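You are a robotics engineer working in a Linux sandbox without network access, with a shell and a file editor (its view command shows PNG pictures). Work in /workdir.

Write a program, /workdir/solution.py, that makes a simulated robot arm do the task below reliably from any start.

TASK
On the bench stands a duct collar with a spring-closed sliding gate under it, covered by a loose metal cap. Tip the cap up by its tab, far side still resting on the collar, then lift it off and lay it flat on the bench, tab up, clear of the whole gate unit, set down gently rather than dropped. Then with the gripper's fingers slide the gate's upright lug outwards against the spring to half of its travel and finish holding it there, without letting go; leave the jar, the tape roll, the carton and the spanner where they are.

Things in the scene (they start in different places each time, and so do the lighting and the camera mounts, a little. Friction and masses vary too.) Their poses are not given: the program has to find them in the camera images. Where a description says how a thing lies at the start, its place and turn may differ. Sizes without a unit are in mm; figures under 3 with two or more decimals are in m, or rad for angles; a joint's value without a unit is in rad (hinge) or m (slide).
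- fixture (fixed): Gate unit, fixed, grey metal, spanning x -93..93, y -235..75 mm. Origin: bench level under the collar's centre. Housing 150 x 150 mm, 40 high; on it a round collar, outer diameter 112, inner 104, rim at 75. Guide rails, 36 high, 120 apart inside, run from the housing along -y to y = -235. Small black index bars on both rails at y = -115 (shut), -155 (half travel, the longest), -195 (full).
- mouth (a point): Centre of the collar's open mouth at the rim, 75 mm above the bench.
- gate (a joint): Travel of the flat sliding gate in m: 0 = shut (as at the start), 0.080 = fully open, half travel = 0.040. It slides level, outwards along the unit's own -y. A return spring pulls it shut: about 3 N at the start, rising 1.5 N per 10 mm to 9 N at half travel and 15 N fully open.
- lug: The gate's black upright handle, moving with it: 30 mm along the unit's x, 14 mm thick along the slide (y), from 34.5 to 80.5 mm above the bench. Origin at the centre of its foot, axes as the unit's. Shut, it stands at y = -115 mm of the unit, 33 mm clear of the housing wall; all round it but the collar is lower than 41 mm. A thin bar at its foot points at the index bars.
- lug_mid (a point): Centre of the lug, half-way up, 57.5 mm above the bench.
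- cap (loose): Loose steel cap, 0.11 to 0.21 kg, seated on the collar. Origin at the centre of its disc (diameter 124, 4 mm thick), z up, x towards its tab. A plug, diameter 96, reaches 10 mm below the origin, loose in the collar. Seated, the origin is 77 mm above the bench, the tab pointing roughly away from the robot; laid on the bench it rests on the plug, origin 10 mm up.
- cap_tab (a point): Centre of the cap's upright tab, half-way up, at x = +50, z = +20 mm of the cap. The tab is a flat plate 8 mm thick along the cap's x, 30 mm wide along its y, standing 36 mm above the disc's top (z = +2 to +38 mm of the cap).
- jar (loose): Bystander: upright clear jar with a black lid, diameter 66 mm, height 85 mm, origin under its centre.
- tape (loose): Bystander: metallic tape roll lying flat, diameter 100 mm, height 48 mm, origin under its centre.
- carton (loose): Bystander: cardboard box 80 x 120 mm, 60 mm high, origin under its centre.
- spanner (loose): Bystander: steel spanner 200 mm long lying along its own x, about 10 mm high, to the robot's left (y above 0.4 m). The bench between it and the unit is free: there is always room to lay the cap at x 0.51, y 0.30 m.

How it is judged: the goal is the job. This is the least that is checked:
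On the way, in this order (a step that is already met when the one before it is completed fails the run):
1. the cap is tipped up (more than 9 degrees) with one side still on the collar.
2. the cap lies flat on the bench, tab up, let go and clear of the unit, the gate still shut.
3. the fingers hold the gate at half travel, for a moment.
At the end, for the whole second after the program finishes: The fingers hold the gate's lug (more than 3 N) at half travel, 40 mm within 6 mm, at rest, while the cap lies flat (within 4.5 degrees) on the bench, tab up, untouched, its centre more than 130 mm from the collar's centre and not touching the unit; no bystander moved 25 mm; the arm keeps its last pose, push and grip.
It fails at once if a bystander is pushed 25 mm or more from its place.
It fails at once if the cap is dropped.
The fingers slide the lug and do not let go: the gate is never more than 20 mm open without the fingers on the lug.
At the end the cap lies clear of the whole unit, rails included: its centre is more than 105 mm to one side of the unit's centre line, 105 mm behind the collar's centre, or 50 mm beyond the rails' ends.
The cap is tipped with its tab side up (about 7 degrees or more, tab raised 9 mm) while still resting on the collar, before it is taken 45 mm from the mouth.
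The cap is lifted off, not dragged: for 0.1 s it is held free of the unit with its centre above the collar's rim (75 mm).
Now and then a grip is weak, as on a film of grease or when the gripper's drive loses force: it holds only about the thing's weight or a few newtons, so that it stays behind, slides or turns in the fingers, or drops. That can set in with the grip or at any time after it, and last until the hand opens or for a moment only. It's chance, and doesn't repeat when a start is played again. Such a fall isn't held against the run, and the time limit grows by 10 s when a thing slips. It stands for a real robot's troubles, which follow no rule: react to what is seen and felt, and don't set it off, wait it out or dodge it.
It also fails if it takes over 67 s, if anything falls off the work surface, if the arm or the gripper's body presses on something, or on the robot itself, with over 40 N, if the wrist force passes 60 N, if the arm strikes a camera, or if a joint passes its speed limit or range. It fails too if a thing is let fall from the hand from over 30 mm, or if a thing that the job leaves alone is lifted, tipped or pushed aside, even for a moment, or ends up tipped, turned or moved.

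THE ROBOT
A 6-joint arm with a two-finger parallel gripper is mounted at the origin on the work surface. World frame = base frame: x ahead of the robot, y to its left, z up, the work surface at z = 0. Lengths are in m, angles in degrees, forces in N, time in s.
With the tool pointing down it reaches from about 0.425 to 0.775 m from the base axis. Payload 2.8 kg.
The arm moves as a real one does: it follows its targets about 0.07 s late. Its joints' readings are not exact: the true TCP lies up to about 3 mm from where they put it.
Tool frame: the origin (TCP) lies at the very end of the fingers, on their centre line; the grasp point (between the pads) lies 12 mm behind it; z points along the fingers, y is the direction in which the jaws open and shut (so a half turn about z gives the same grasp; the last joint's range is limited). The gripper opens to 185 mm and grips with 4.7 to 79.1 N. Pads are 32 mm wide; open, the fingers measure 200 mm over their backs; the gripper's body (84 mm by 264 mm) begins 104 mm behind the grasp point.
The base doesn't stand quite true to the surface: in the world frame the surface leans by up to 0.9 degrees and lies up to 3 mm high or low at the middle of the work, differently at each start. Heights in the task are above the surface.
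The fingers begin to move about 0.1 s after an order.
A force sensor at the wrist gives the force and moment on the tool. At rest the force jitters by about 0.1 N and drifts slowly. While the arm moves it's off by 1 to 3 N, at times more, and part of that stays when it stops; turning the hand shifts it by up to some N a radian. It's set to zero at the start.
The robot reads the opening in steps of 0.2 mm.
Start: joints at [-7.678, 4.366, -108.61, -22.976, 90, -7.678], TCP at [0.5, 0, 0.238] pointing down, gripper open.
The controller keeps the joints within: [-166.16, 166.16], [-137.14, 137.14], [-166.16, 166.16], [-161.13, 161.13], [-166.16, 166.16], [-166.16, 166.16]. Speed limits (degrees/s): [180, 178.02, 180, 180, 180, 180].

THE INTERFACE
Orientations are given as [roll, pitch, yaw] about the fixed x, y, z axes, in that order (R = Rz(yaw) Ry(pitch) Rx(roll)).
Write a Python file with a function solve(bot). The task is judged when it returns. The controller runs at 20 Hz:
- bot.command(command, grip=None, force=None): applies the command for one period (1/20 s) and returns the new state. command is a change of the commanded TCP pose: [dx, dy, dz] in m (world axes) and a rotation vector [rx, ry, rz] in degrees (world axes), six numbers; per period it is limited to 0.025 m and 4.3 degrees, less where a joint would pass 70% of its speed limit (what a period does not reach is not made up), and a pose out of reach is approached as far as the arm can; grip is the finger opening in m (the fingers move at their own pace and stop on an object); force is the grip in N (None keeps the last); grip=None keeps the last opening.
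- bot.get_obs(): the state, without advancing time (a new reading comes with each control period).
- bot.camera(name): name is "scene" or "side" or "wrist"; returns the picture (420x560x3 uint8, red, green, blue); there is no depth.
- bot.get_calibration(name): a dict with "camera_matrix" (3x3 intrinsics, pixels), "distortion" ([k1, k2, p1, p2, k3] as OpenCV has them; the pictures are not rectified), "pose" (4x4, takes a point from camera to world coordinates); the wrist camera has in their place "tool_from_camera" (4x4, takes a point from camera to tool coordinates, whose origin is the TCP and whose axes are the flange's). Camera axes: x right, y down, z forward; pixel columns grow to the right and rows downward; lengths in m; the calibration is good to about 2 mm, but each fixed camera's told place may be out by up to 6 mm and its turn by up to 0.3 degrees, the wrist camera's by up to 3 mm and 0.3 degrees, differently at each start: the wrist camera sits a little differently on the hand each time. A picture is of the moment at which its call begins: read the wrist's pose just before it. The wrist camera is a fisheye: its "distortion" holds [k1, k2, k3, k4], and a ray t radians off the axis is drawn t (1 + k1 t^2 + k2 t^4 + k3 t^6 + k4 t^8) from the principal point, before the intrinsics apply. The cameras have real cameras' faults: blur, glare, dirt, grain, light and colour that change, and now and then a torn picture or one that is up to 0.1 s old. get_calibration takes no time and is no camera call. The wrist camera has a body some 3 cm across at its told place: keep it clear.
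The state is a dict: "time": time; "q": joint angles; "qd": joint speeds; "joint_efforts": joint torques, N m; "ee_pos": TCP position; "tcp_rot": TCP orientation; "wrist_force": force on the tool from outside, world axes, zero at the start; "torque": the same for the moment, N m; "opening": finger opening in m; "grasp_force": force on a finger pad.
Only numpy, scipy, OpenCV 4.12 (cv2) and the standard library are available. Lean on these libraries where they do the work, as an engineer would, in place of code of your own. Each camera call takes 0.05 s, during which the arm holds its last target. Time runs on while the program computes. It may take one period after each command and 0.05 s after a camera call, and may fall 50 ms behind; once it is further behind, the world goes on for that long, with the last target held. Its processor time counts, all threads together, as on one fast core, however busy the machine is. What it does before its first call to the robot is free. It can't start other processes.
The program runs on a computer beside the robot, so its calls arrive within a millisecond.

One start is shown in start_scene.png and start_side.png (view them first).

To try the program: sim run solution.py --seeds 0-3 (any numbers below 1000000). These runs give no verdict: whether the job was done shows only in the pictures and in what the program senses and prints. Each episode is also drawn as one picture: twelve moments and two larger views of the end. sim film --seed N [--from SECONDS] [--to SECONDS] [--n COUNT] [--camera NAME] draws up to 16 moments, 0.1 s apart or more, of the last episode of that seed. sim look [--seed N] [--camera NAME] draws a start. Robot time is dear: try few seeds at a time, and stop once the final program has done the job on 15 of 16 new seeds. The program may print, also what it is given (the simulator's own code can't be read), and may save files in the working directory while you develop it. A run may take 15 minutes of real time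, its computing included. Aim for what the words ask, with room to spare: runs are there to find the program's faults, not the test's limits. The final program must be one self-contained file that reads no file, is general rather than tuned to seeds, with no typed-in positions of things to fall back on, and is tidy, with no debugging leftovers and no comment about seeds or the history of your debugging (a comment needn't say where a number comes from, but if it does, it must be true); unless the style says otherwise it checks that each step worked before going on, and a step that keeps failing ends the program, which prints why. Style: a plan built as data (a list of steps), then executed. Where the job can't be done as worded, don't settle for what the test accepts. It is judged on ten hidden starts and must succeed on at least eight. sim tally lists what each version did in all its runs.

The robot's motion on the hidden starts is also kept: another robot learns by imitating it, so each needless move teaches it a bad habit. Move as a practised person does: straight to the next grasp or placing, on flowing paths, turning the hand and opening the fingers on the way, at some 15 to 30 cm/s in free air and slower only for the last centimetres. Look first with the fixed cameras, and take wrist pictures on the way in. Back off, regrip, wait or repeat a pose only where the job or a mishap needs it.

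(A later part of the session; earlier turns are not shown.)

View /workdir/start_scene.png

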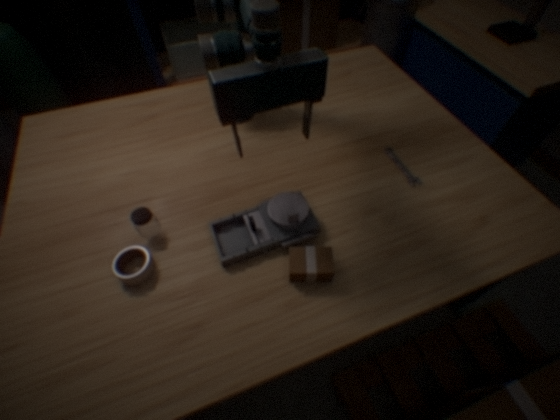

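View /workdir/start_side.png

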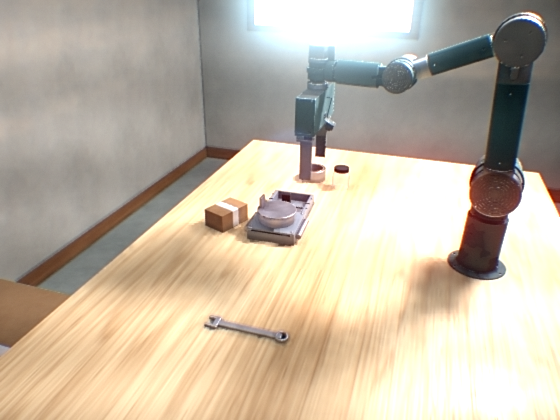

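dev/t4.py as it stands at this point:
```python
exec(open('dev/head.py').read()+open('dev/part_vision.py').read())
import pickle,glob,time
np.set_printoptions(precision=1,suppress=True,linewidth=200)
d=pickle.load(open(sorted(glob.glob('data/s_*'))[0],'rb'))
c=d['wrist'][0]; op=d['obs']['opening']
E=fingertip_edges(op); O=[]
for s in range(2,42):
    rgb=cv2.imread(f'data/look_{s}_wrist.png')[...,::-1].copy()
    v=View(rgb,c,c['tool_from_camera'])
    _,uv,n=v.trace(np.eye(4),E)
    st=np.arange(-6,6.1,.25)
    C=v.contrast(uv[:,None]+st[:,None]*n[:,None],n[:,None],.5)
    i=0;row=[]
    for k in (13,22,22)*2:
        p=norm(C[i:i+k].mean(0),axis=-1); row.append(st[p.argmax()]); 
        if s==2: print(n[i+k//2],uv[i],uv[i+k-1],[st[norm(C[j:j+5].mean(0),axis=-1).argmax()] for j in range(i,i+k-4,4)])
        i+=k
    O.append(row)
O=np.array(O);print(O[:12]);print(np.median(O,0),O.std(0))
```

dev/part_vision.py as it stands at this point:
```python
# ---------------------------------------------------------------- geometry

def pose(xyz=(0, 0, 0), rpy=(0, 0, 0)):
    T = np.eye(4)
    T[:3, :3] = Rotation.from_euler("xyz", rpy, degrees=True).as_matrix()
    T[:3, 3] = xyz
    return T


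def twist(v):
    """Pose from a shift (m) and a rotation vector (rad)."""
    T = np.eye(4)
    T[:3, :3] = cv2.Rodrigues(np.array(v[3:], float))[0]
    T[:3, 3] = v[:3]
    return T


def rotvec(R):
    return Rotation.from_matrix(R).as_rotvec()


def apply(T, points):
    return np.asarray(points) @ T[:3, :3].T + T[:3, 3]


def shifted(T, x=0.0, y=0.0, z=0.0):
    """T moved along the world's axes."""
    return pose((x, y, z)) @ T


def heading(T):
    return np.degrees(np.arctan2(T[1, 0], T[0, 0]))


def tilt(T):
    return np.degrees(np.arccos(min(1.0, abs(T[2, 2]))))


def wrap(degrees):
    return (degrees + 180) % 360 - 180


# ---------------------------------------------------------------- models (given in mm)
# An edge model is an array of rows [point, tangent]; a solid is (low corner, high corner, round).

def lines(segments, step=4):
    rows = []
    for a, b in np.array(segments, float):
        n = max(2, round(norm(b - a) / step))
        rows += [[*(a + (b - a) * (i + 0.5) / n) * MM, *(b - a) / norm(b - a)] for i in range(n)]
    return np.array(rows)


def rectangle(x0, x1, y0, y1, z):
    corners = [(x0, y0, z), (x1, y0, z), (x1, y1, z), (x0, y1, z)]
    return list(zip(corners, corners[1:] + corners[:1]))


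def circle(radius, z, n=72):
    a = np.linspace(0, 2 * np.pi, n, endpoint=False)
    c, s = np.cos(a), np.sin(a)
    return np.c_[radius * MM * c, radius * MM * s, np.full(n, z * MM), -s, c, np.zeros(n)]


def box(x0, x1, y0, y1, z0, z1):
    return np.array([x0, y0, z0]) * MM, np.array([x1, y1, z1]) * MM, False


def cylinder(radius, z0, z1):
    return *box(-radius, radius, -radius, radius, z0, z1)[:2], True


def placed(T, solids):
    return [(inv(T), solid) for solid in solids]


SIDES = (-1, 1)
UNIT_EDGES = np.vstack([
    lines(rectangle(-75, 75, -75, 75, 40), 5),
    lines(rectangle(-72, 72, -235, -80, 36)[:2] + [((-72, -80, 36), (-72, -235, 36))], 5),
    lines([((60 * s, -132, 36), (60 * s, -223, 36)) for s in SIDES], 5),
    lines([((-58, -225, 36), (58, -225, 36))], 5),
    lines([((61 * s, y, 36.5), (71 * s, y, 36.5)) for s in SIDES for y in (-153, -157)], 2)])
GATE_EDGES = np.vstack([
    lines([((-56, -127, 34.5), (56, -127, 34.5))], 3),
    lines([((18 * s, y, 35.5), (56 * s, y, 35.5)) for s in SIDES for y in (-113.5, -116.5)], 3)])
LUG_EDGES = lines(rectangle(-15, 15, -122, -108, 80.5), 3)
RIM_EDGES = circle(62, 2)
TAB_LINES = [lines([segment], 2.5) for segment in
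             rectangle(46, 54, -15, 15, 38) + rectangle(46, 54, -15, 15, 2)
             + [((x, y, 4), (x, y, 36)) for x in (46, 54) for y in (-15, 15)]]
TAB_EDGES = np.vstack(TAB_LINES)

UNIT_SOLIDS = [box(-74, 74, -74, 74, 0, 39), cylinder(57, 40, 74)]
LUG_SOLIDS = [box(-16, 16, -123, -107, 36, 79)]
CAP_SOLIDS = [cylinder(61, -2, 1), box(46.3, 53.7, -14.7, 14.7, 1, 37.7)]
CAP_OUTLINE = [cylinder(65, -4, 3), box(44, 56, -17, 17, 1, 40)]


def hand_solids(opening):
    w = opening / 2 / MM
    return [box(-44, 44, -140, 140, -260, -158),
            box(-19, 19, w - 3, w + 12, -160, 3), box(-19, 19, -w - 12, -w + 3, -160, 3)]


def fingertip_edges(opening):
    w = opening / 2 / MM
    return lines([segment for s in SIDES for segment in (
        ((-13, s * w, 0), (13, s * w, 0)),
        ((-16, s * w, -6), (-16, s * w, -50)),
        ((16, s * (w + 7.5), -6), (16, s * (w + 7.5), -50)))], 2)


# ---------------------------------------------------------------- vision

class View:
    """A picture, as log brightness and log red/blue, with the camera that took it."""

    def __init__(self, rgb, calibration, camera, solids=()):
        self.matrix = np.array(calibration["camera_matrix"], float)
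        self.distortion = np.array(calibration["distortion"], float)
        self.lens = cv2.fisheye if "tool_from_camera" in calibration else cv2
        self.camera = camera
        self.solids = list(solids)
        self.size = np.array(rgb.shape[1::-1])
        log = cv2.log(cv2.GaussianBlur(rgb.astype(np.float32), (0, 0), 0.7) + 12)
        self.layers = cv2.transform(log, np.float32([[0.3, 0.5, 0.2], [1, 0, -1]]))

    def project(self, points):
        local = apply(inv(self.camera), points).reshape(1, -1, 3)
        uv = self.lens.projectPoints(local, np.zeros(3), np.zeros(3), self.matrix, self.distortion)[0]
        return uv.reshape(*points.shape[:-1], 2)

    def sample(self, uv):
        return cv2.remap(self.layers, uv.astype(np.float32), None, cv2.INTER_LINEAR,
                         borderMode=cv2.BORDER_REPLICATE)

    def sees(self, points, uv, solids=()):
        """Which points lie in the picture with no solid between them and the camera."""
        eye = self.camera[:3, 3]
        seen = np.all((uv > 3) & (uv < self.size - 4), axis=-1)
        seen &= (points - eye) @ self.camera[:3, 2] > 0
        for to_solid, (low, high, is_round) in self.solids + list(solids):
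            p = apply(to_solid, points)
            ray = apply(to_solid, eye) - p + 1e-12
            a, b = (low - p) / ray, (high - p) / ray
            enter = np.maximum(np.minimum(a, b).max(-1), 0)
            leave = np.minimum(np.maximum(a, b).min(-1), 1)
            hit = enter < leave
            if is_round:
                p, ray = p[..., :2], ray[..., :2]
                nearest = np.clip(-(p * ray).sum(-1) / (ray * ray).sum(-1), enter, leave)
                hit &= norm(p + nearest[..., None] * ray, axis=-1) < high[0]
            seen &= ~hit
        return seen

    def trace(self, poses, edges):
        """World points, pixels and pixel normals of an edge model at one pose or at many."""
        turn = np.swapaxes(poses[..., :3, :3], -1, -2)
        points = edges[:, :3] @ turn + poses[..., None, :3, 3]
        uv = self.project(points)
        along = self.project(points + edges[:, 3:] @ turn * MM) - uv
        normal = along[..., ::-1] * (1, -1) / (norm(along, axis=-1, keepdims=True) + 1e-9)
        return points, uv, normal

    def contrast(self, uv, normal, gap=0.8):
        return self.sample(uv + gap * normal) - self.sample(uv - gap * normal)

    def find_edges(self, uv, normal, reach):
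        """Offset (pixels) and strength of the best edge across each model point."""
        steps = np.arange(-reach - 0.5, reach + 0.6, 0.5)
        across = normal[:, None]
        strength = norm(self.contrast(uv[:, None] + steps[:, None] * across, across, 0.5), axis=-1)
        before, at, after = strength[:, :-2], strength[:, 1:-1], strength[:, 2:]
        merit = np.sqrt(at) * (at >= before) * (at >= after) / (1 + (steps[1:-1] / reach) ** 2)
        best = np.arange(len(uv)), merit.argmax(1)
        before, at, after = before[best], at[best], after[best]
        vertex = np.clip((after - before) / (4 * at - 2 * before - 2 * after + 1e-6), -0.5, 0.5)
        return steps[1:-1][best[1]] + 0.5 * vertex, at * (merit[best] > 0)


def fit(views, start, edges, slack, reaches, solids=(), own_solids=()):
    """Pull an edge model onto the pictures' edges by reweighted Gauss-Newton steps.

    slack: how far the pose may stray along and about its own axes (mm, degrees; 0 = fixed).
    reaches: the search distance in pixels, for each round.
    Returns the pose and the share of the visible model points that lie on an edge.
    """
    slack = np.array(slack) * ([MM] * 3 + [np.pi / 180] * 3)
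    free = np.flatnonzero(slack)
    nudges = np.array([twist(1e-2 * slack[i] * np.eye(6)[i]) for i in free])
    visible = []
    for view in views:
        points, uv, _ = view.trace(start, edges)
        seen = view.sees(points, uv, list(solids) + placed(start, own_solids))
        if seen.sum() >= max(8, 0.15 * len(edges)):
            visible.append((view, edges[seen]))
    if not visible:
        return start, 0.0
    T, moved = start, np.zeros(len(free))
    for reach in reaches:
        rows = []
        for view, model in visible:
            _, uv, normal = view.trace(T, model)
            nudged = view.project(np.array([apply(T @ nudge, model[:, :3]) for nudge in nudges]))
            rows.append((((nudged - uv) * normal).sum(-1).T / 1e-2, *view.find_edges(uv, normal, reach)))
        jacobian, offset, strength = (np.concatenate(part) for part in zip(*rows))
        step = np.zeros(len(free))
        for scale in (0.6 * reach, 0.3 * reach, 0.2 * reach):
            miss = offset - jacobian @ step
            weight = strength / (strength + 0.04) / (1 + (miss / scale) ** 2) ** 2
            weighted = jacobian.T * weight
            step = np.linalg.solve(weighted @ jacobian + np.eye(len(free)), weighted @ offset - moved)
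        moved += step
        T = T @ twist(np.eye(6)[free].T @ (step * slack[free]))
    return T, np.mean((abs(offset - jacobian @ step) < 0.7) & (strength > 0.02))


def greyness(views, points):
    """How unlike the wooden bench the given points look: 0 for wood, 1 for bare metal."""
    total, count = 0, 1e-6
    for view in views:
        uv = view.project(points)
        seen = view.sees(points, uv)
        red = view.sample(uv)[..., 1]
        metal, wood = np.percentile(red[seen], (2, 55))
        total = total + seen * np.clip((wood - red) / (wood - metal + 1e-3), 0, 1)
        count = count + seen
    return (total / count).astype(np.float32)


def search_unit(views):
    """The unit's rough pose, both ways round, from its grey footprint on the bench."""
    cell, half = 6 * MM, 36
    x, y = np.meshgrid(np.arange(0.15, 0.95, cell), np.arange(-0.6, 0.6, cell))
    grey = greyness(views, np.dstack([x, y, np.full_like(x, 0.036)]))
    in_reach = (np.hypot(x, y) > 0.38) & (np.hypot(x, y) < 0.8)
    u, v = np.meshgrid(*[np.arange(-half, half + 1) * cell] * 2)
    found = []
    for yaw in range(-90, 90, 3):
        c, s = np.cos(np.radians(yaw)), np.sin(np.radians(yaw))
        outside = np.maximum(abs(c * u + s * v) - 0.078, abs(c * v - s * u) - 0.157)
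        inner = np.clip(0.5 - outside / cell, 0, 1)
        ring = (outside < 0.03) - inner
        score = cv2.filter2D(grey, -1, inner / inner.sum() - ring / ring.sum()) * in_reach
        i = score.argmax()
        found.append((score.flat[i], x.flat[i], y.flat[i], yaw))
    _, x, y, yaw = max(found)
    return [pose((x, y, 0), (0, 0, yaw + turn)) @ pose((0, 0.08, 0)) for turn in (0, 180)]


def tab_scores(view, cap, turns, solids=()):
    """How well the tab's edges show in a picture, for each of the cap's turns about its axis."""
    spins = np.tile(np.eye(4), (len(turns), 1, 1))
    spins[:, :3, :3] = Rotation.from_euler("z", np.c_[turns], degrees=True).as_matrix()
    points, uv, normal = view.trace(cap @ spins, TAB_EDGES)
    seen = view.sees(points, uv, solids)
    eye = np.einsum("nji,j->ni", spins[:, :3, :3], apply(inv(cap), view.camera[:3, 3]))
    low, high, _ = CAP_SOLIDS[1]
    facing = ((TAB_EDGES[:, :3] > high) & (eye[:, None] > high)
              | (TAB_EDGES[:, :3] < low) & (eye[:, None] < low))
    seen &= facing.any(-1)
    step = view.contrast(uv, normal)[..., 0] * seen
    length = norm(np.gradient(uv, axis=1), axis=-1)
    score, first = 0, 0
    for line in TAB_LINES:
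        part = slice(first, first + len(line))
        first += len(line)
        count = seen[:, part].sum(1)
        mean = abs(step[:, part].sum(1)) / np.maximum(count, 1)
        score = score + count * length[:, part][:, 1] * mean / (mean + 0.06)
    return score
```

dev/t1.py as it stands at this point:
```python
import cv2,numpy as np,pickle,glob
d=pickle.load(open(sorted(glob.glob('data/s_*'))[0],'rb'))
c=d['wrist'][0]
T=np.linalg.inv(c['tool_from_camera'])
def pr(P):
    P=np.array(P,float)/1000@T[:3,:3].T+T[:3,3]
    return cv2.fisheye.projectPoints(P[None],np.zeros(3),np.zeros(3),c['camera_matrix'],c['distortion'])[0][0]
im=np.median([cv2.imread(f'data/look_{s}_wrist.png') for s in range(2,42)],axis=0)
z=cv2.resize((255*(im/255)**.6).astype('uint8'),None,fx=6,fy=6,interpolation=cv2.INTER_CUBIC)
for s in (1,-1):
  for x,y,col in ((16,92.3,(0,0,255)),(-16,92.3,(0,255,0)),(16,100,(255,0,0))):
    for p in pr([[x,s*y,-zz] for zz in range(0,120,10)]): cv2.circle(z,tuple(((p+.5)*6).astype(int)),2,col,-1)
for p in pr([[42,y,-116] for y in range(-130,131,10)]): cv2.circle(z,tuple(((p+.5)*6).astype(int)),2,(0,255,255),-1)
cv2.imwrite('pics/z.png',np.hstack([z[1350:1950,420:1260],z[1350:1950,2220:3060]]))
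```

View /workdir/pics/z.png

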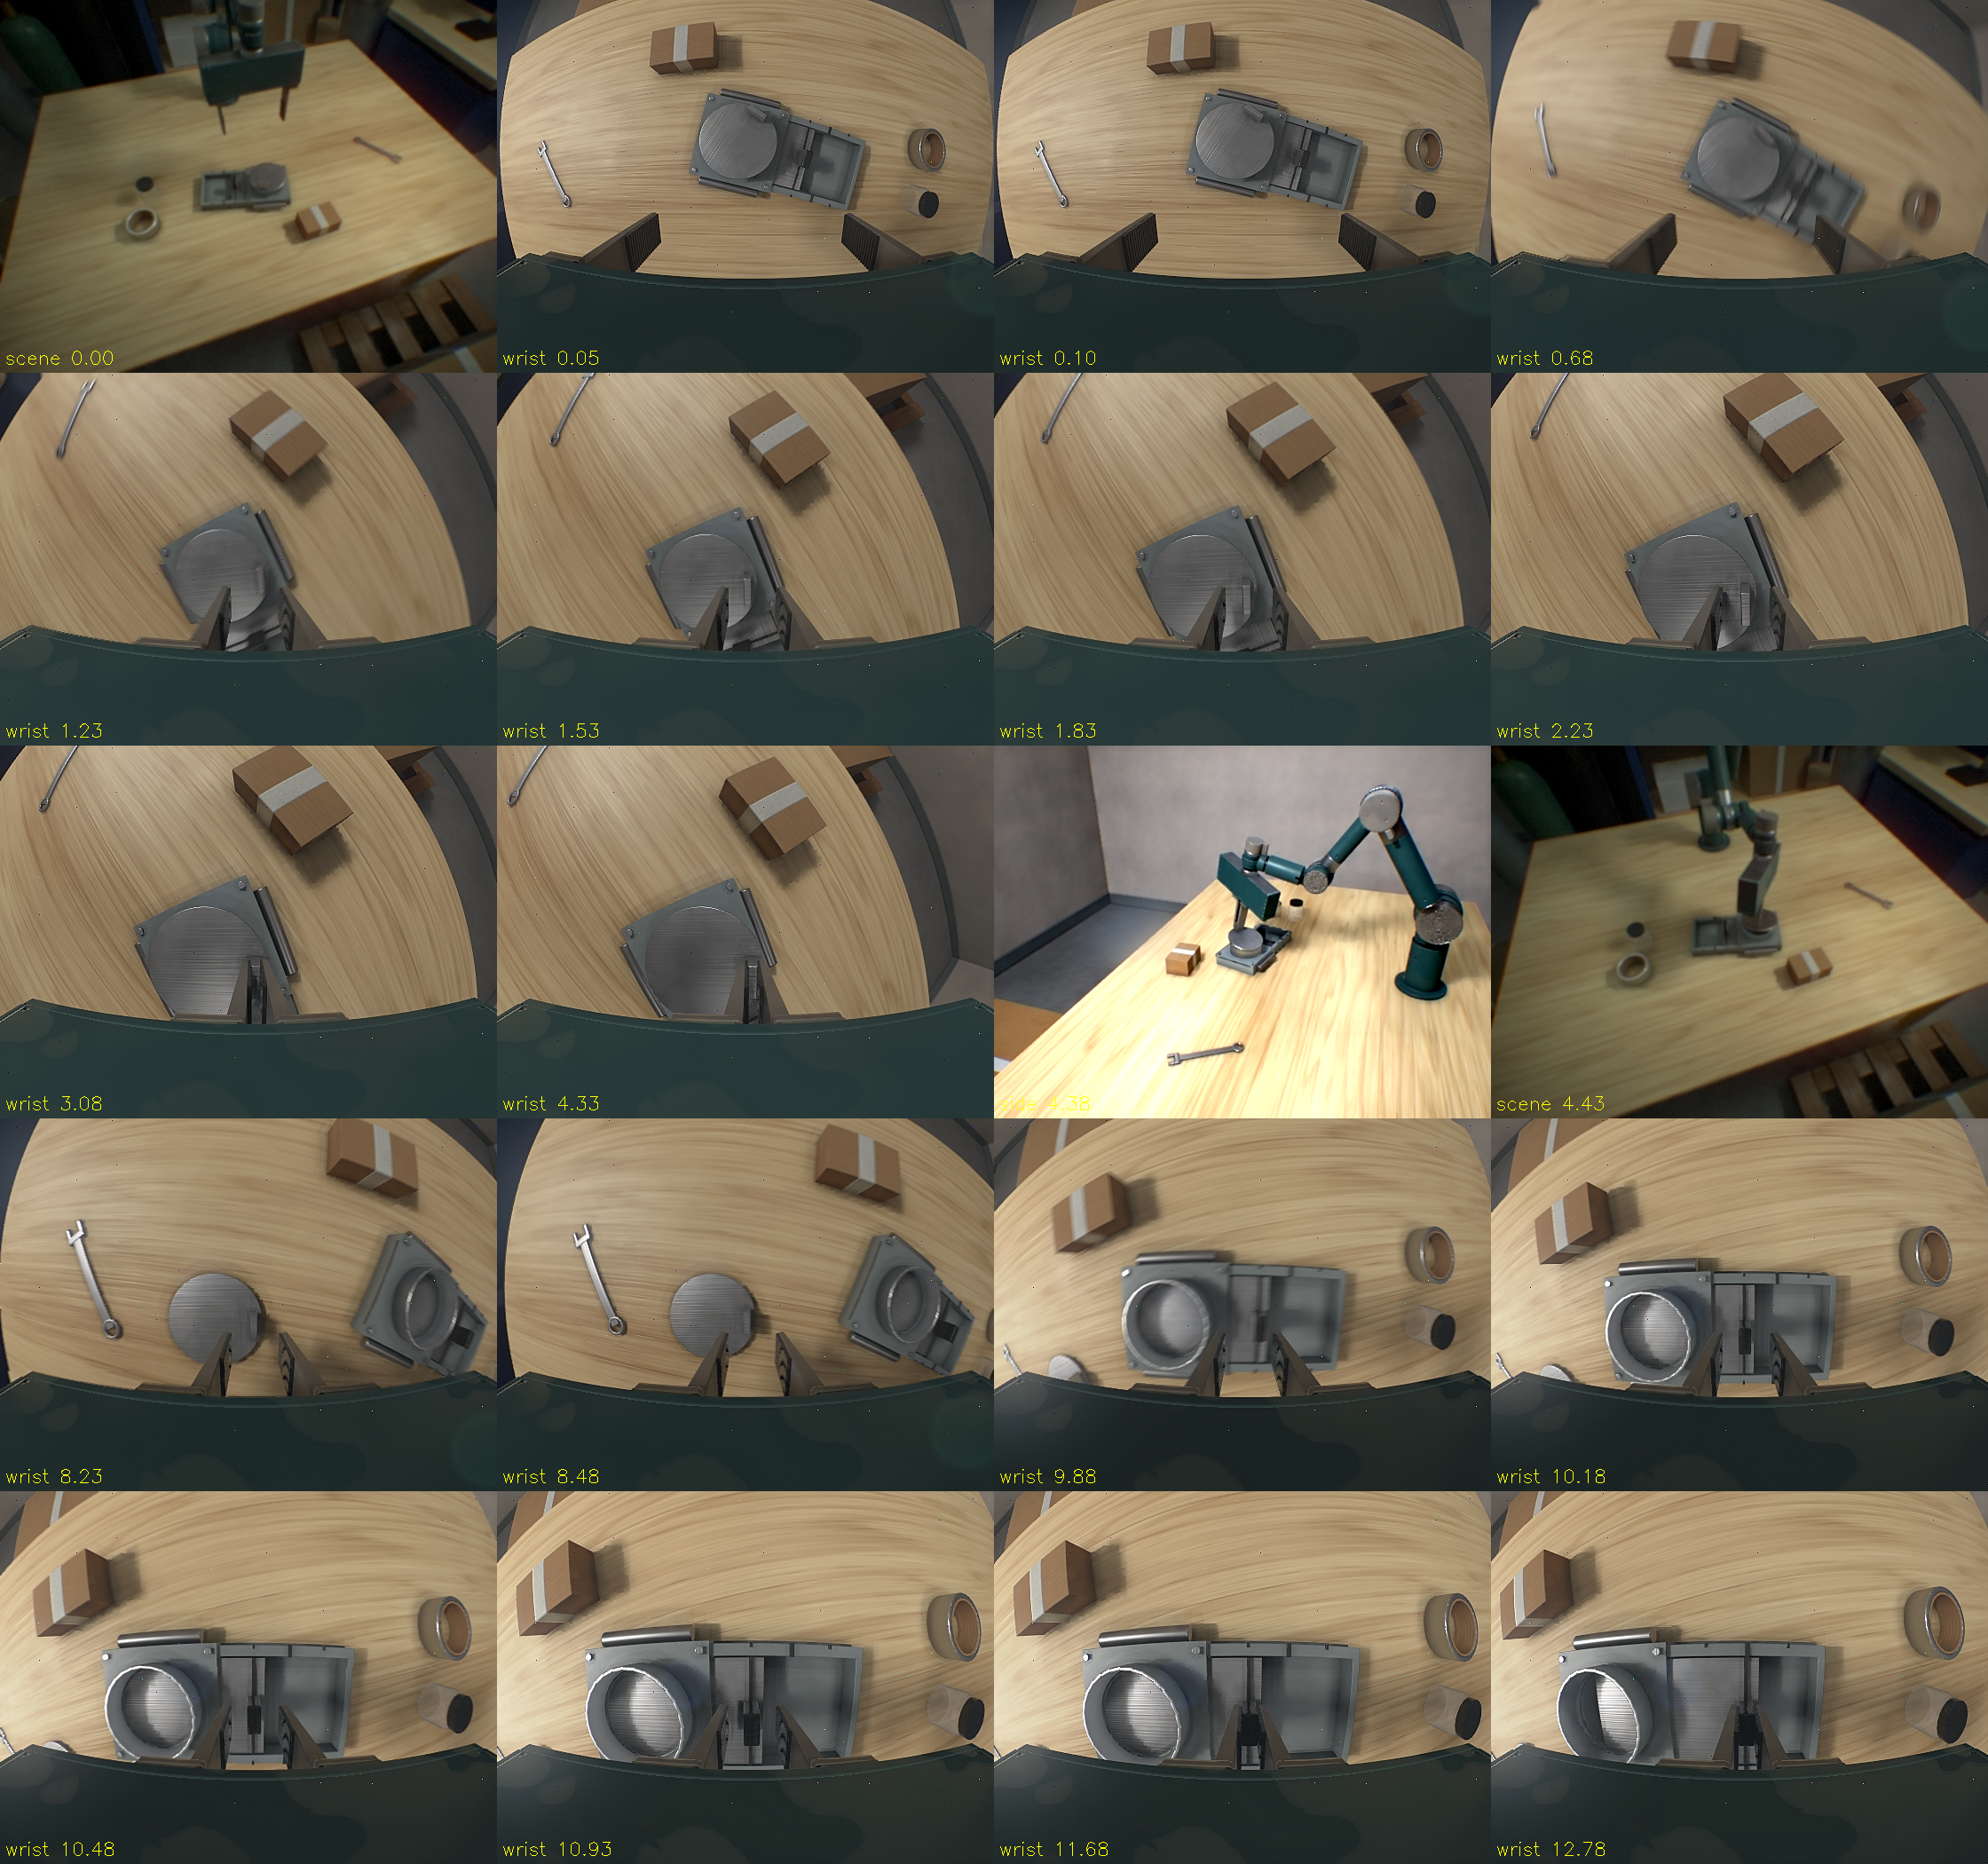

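```bash
cd /workdir; python3 - <<'E'
s=open('dev/part_vision.py').read()
s=s.replace('''        ((-13, s * w, 0), (13, s * w, 0)),
        ((-16, s * w, -6), (-16, s * w, -50)),
        ((16, s * (w + 7.5), -6), (16, s * (w + 7.5), -50)))], 2)''','''        ((-12, s * w, -2), (12, s * w, -2)), ((-15, s * w, -8), (-15, s * w, -45)))], 2)''')
open('dev/part_vision.py','w').write(s)
E
cat > dev/t5.py <<'E'
exec(open('dev/head.py').read()+open('dev/part_vision.py').read())
import pickle,glob,time
np.set_printoptions(precision=2,suppress=True,linewidth=200)
d=pickle.load(open(sorted(glob.glob('data/s_*'))[0],'rb'))
c=d['wrist'][0]; H=pose(d['obs']['ee_pos'],d['obs']['tcp_rot']); op=d['obs']['opening']
def tab2(view, cap, turns, mode, k):
    spins = np.tile(np.eye(4), (len(turns), 1, 1))
    spins[:, :3, :3] = Rotation.from_euler("z", np.c_[turns], degrees=True).as_matrix()
    points, uv, normal = view.trace(cap @ spins, TAB_EDGES)
    seen = view.sees(points, uv)
    eye = np.einsum("nji,j->ni", spins[:, :3, :3], apply(inv(cap), view.camera[:3, 3]))
    low, high, _ = CAP_SOLIDS[1]
    seen &= ((TAB_EDGES[:, :3] > high) & (eye[:, None] > high) | (TAB_EDGES[:, :3] < low) & (eye[:, None] < low)).any(-1)
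    prof=np.stack([view.sample(uv+o*normal)[...,0] for o in (-1.2,-.4,.4,1.2)],-1)
    st=np.diff(prof,axis=-1)
    length = norm(np.gradient(uv, axis=1), axis=-1)
    score, first = 0, 0
    for j,line in enumerate(TAB_LINES):
        part = slice(first, first + len(line)); first += len(line)
        w=seen[:,part,None]; count=seen[:,part].sum(1)
        m=(st[:,part]*w).sum(1)/np.maximum(count,1)[:,None]
        sd=np.sqrt((((st[:,part]-m[:,None])**2)*w).sum(1).sum(-1)/np.maximum(count,1))
        a=norm(m,axis=-1)
        val=a/(a+k) if mode==0 else a/(a+k+sd) if mode==1 else a*a/(a*a+k*k+sd*sd)
        score=score+count*length[:,part][:,1]*val*(1 if j<4 else WB)
    return score
res={};ds=[]
for s in range(2,42):
    if s in(12,27,29):continue
    rgb=cv2.imread(f'data/look_{s}_wrist.png')[...,::-1].copy()
    M=c['tool_from_camera']
    F,qf=fit([View(rgb,c,M)],np.eye(4),fingertip_edges(op),(3,3,1,0,0,0),(6,4,2)); M=inv(F)@M; ds.append([*F[:3,3]*1e3,qf])
    v=View(rgb,c,H@M,placed(H,hand_solids(op)))
    E=np.vstack([UNIT_EDGES,GATE_EDGES,LUG_EDGES,circle(62,79)])
    U,q=max([fit([v],U,E,(10,10,3,.5,.5,4),(8,6,4,3,2,2),own_solids=UNIT_SOLIDS+LUG_SOLIDS+[cylinder(61,75,78)]) for U in search_unit([v])],key=lambda r:r[1])
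    ds[-1].append(U[2,3]*1e3)
    C,qc=fit([v],U@pose((0,0,.077)),RIM_EDGES,(3,3,1,0,0,0),(3,2,2))
    turns=np.arange(-75,76,1.5)-heading(C)
    sc=tab_scores(v,C,turns); tr=turns[sc.argmax()]; near=abs(turns-tr)<=8
    res.setdefault('old',[]).append(sc[near].max()/sc[~near].max())
    for WB in (1,.5,0):
      for mode in (0,1,2):
        for k in (.01,.03):
            sc=tab2(v,C,turns,mode,k); res.setdefault((WB,mode,k),[]).append(sc[near].max()/sc[~near].max())
for k,r in res.items(): print(k,np.sort(r)[:6],np.median(r))
ds=np.array(ds);print(ds.mean(0),ds.std(0),ds.min(0),ds.max(0))
E
python3 dev/t5.py
```

```text
old [1.03 1.04 1.07 1.11 1.12 1.12] 1.2318847289480859
(1, 0, 0.01) [1.   1.01 1.02 1.03 1.03 1.03] 1.0689699236552581
(1, 0, 0.03) [1.01 1.05 1.07 1.08 1.08 1.09] 1.1571975200170552
(1, 1, 0.01) [0.98 1.02 1.12 1.15 1.16 1.16] 1.292170792107366
(1, 1, 0.03) [1.   1.02 1.15 1.21 1.23 1.24] 1.3810926671151433
(1, 2, 0.01) [0.95 1.03 1.12 1.14 1.15 1.17] 1.443866730558999
(1, 2, 0.03) [0.97 1.05 1.21 1.24 1.27 1.31] 1.5614045940895844
(0.5, 0, 0.01) [1.   1.02 1.03 1.03 1.03 1.04] 1.0669231558065766
(0.5, 0, 0.03) [1.01 1.04 1.07 1.1  1.1  1.11] 1.1463017015427717
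(0.5, 1, 0.01) [0.99 1.03 1.13 1.14 1.14 1.18] 1.3603759968329108
(0.5, 1, 0.03) [1.01 1.05 1.16 1.18 1.19 1.24] 1.4097421012116218
(0.5, 2, 0.01) [0.96 1.1  1.13 1.14 1.15 1.21] 1.4667834350171198
(0.5, 2, 0.03) [0.99 1.18 1.19 1.21 1.26 1.35] 1.594273812098019
(0, 0, 0.01) [1.   1.   1.01 1.02 1.03 1.03] 1.0731969483153478
(0, 0, 0.03) [0.99 1.   1.02 1.08 1.08 1.09] 1.158095391609321
(0, 1, 0.01) [0.99 1.01 1.04 1.08 1.08 1.15] 1.3845728285115628
(0, 1, 0.03) [1.   1.03 1.05 1.12 1.17 1.21] 1.4661878053230464
(0, 2, 0.01) [0.9  0.99 1.06 1.08 1.11 1.11] 1.5084503265699414
(0, 2, 0.03) [0.93 1.01 1.1  1.14 1.25 1.25] 1.6948493690587803
[0.52 1.21 0.1  0.97 0.8 ] [1.39 1.16 0.78 0.06 1.61] [-1.78 -1.36 -1.41  0.8  -2.62] [3.58 3.59 1.42 1.   3.59]
```

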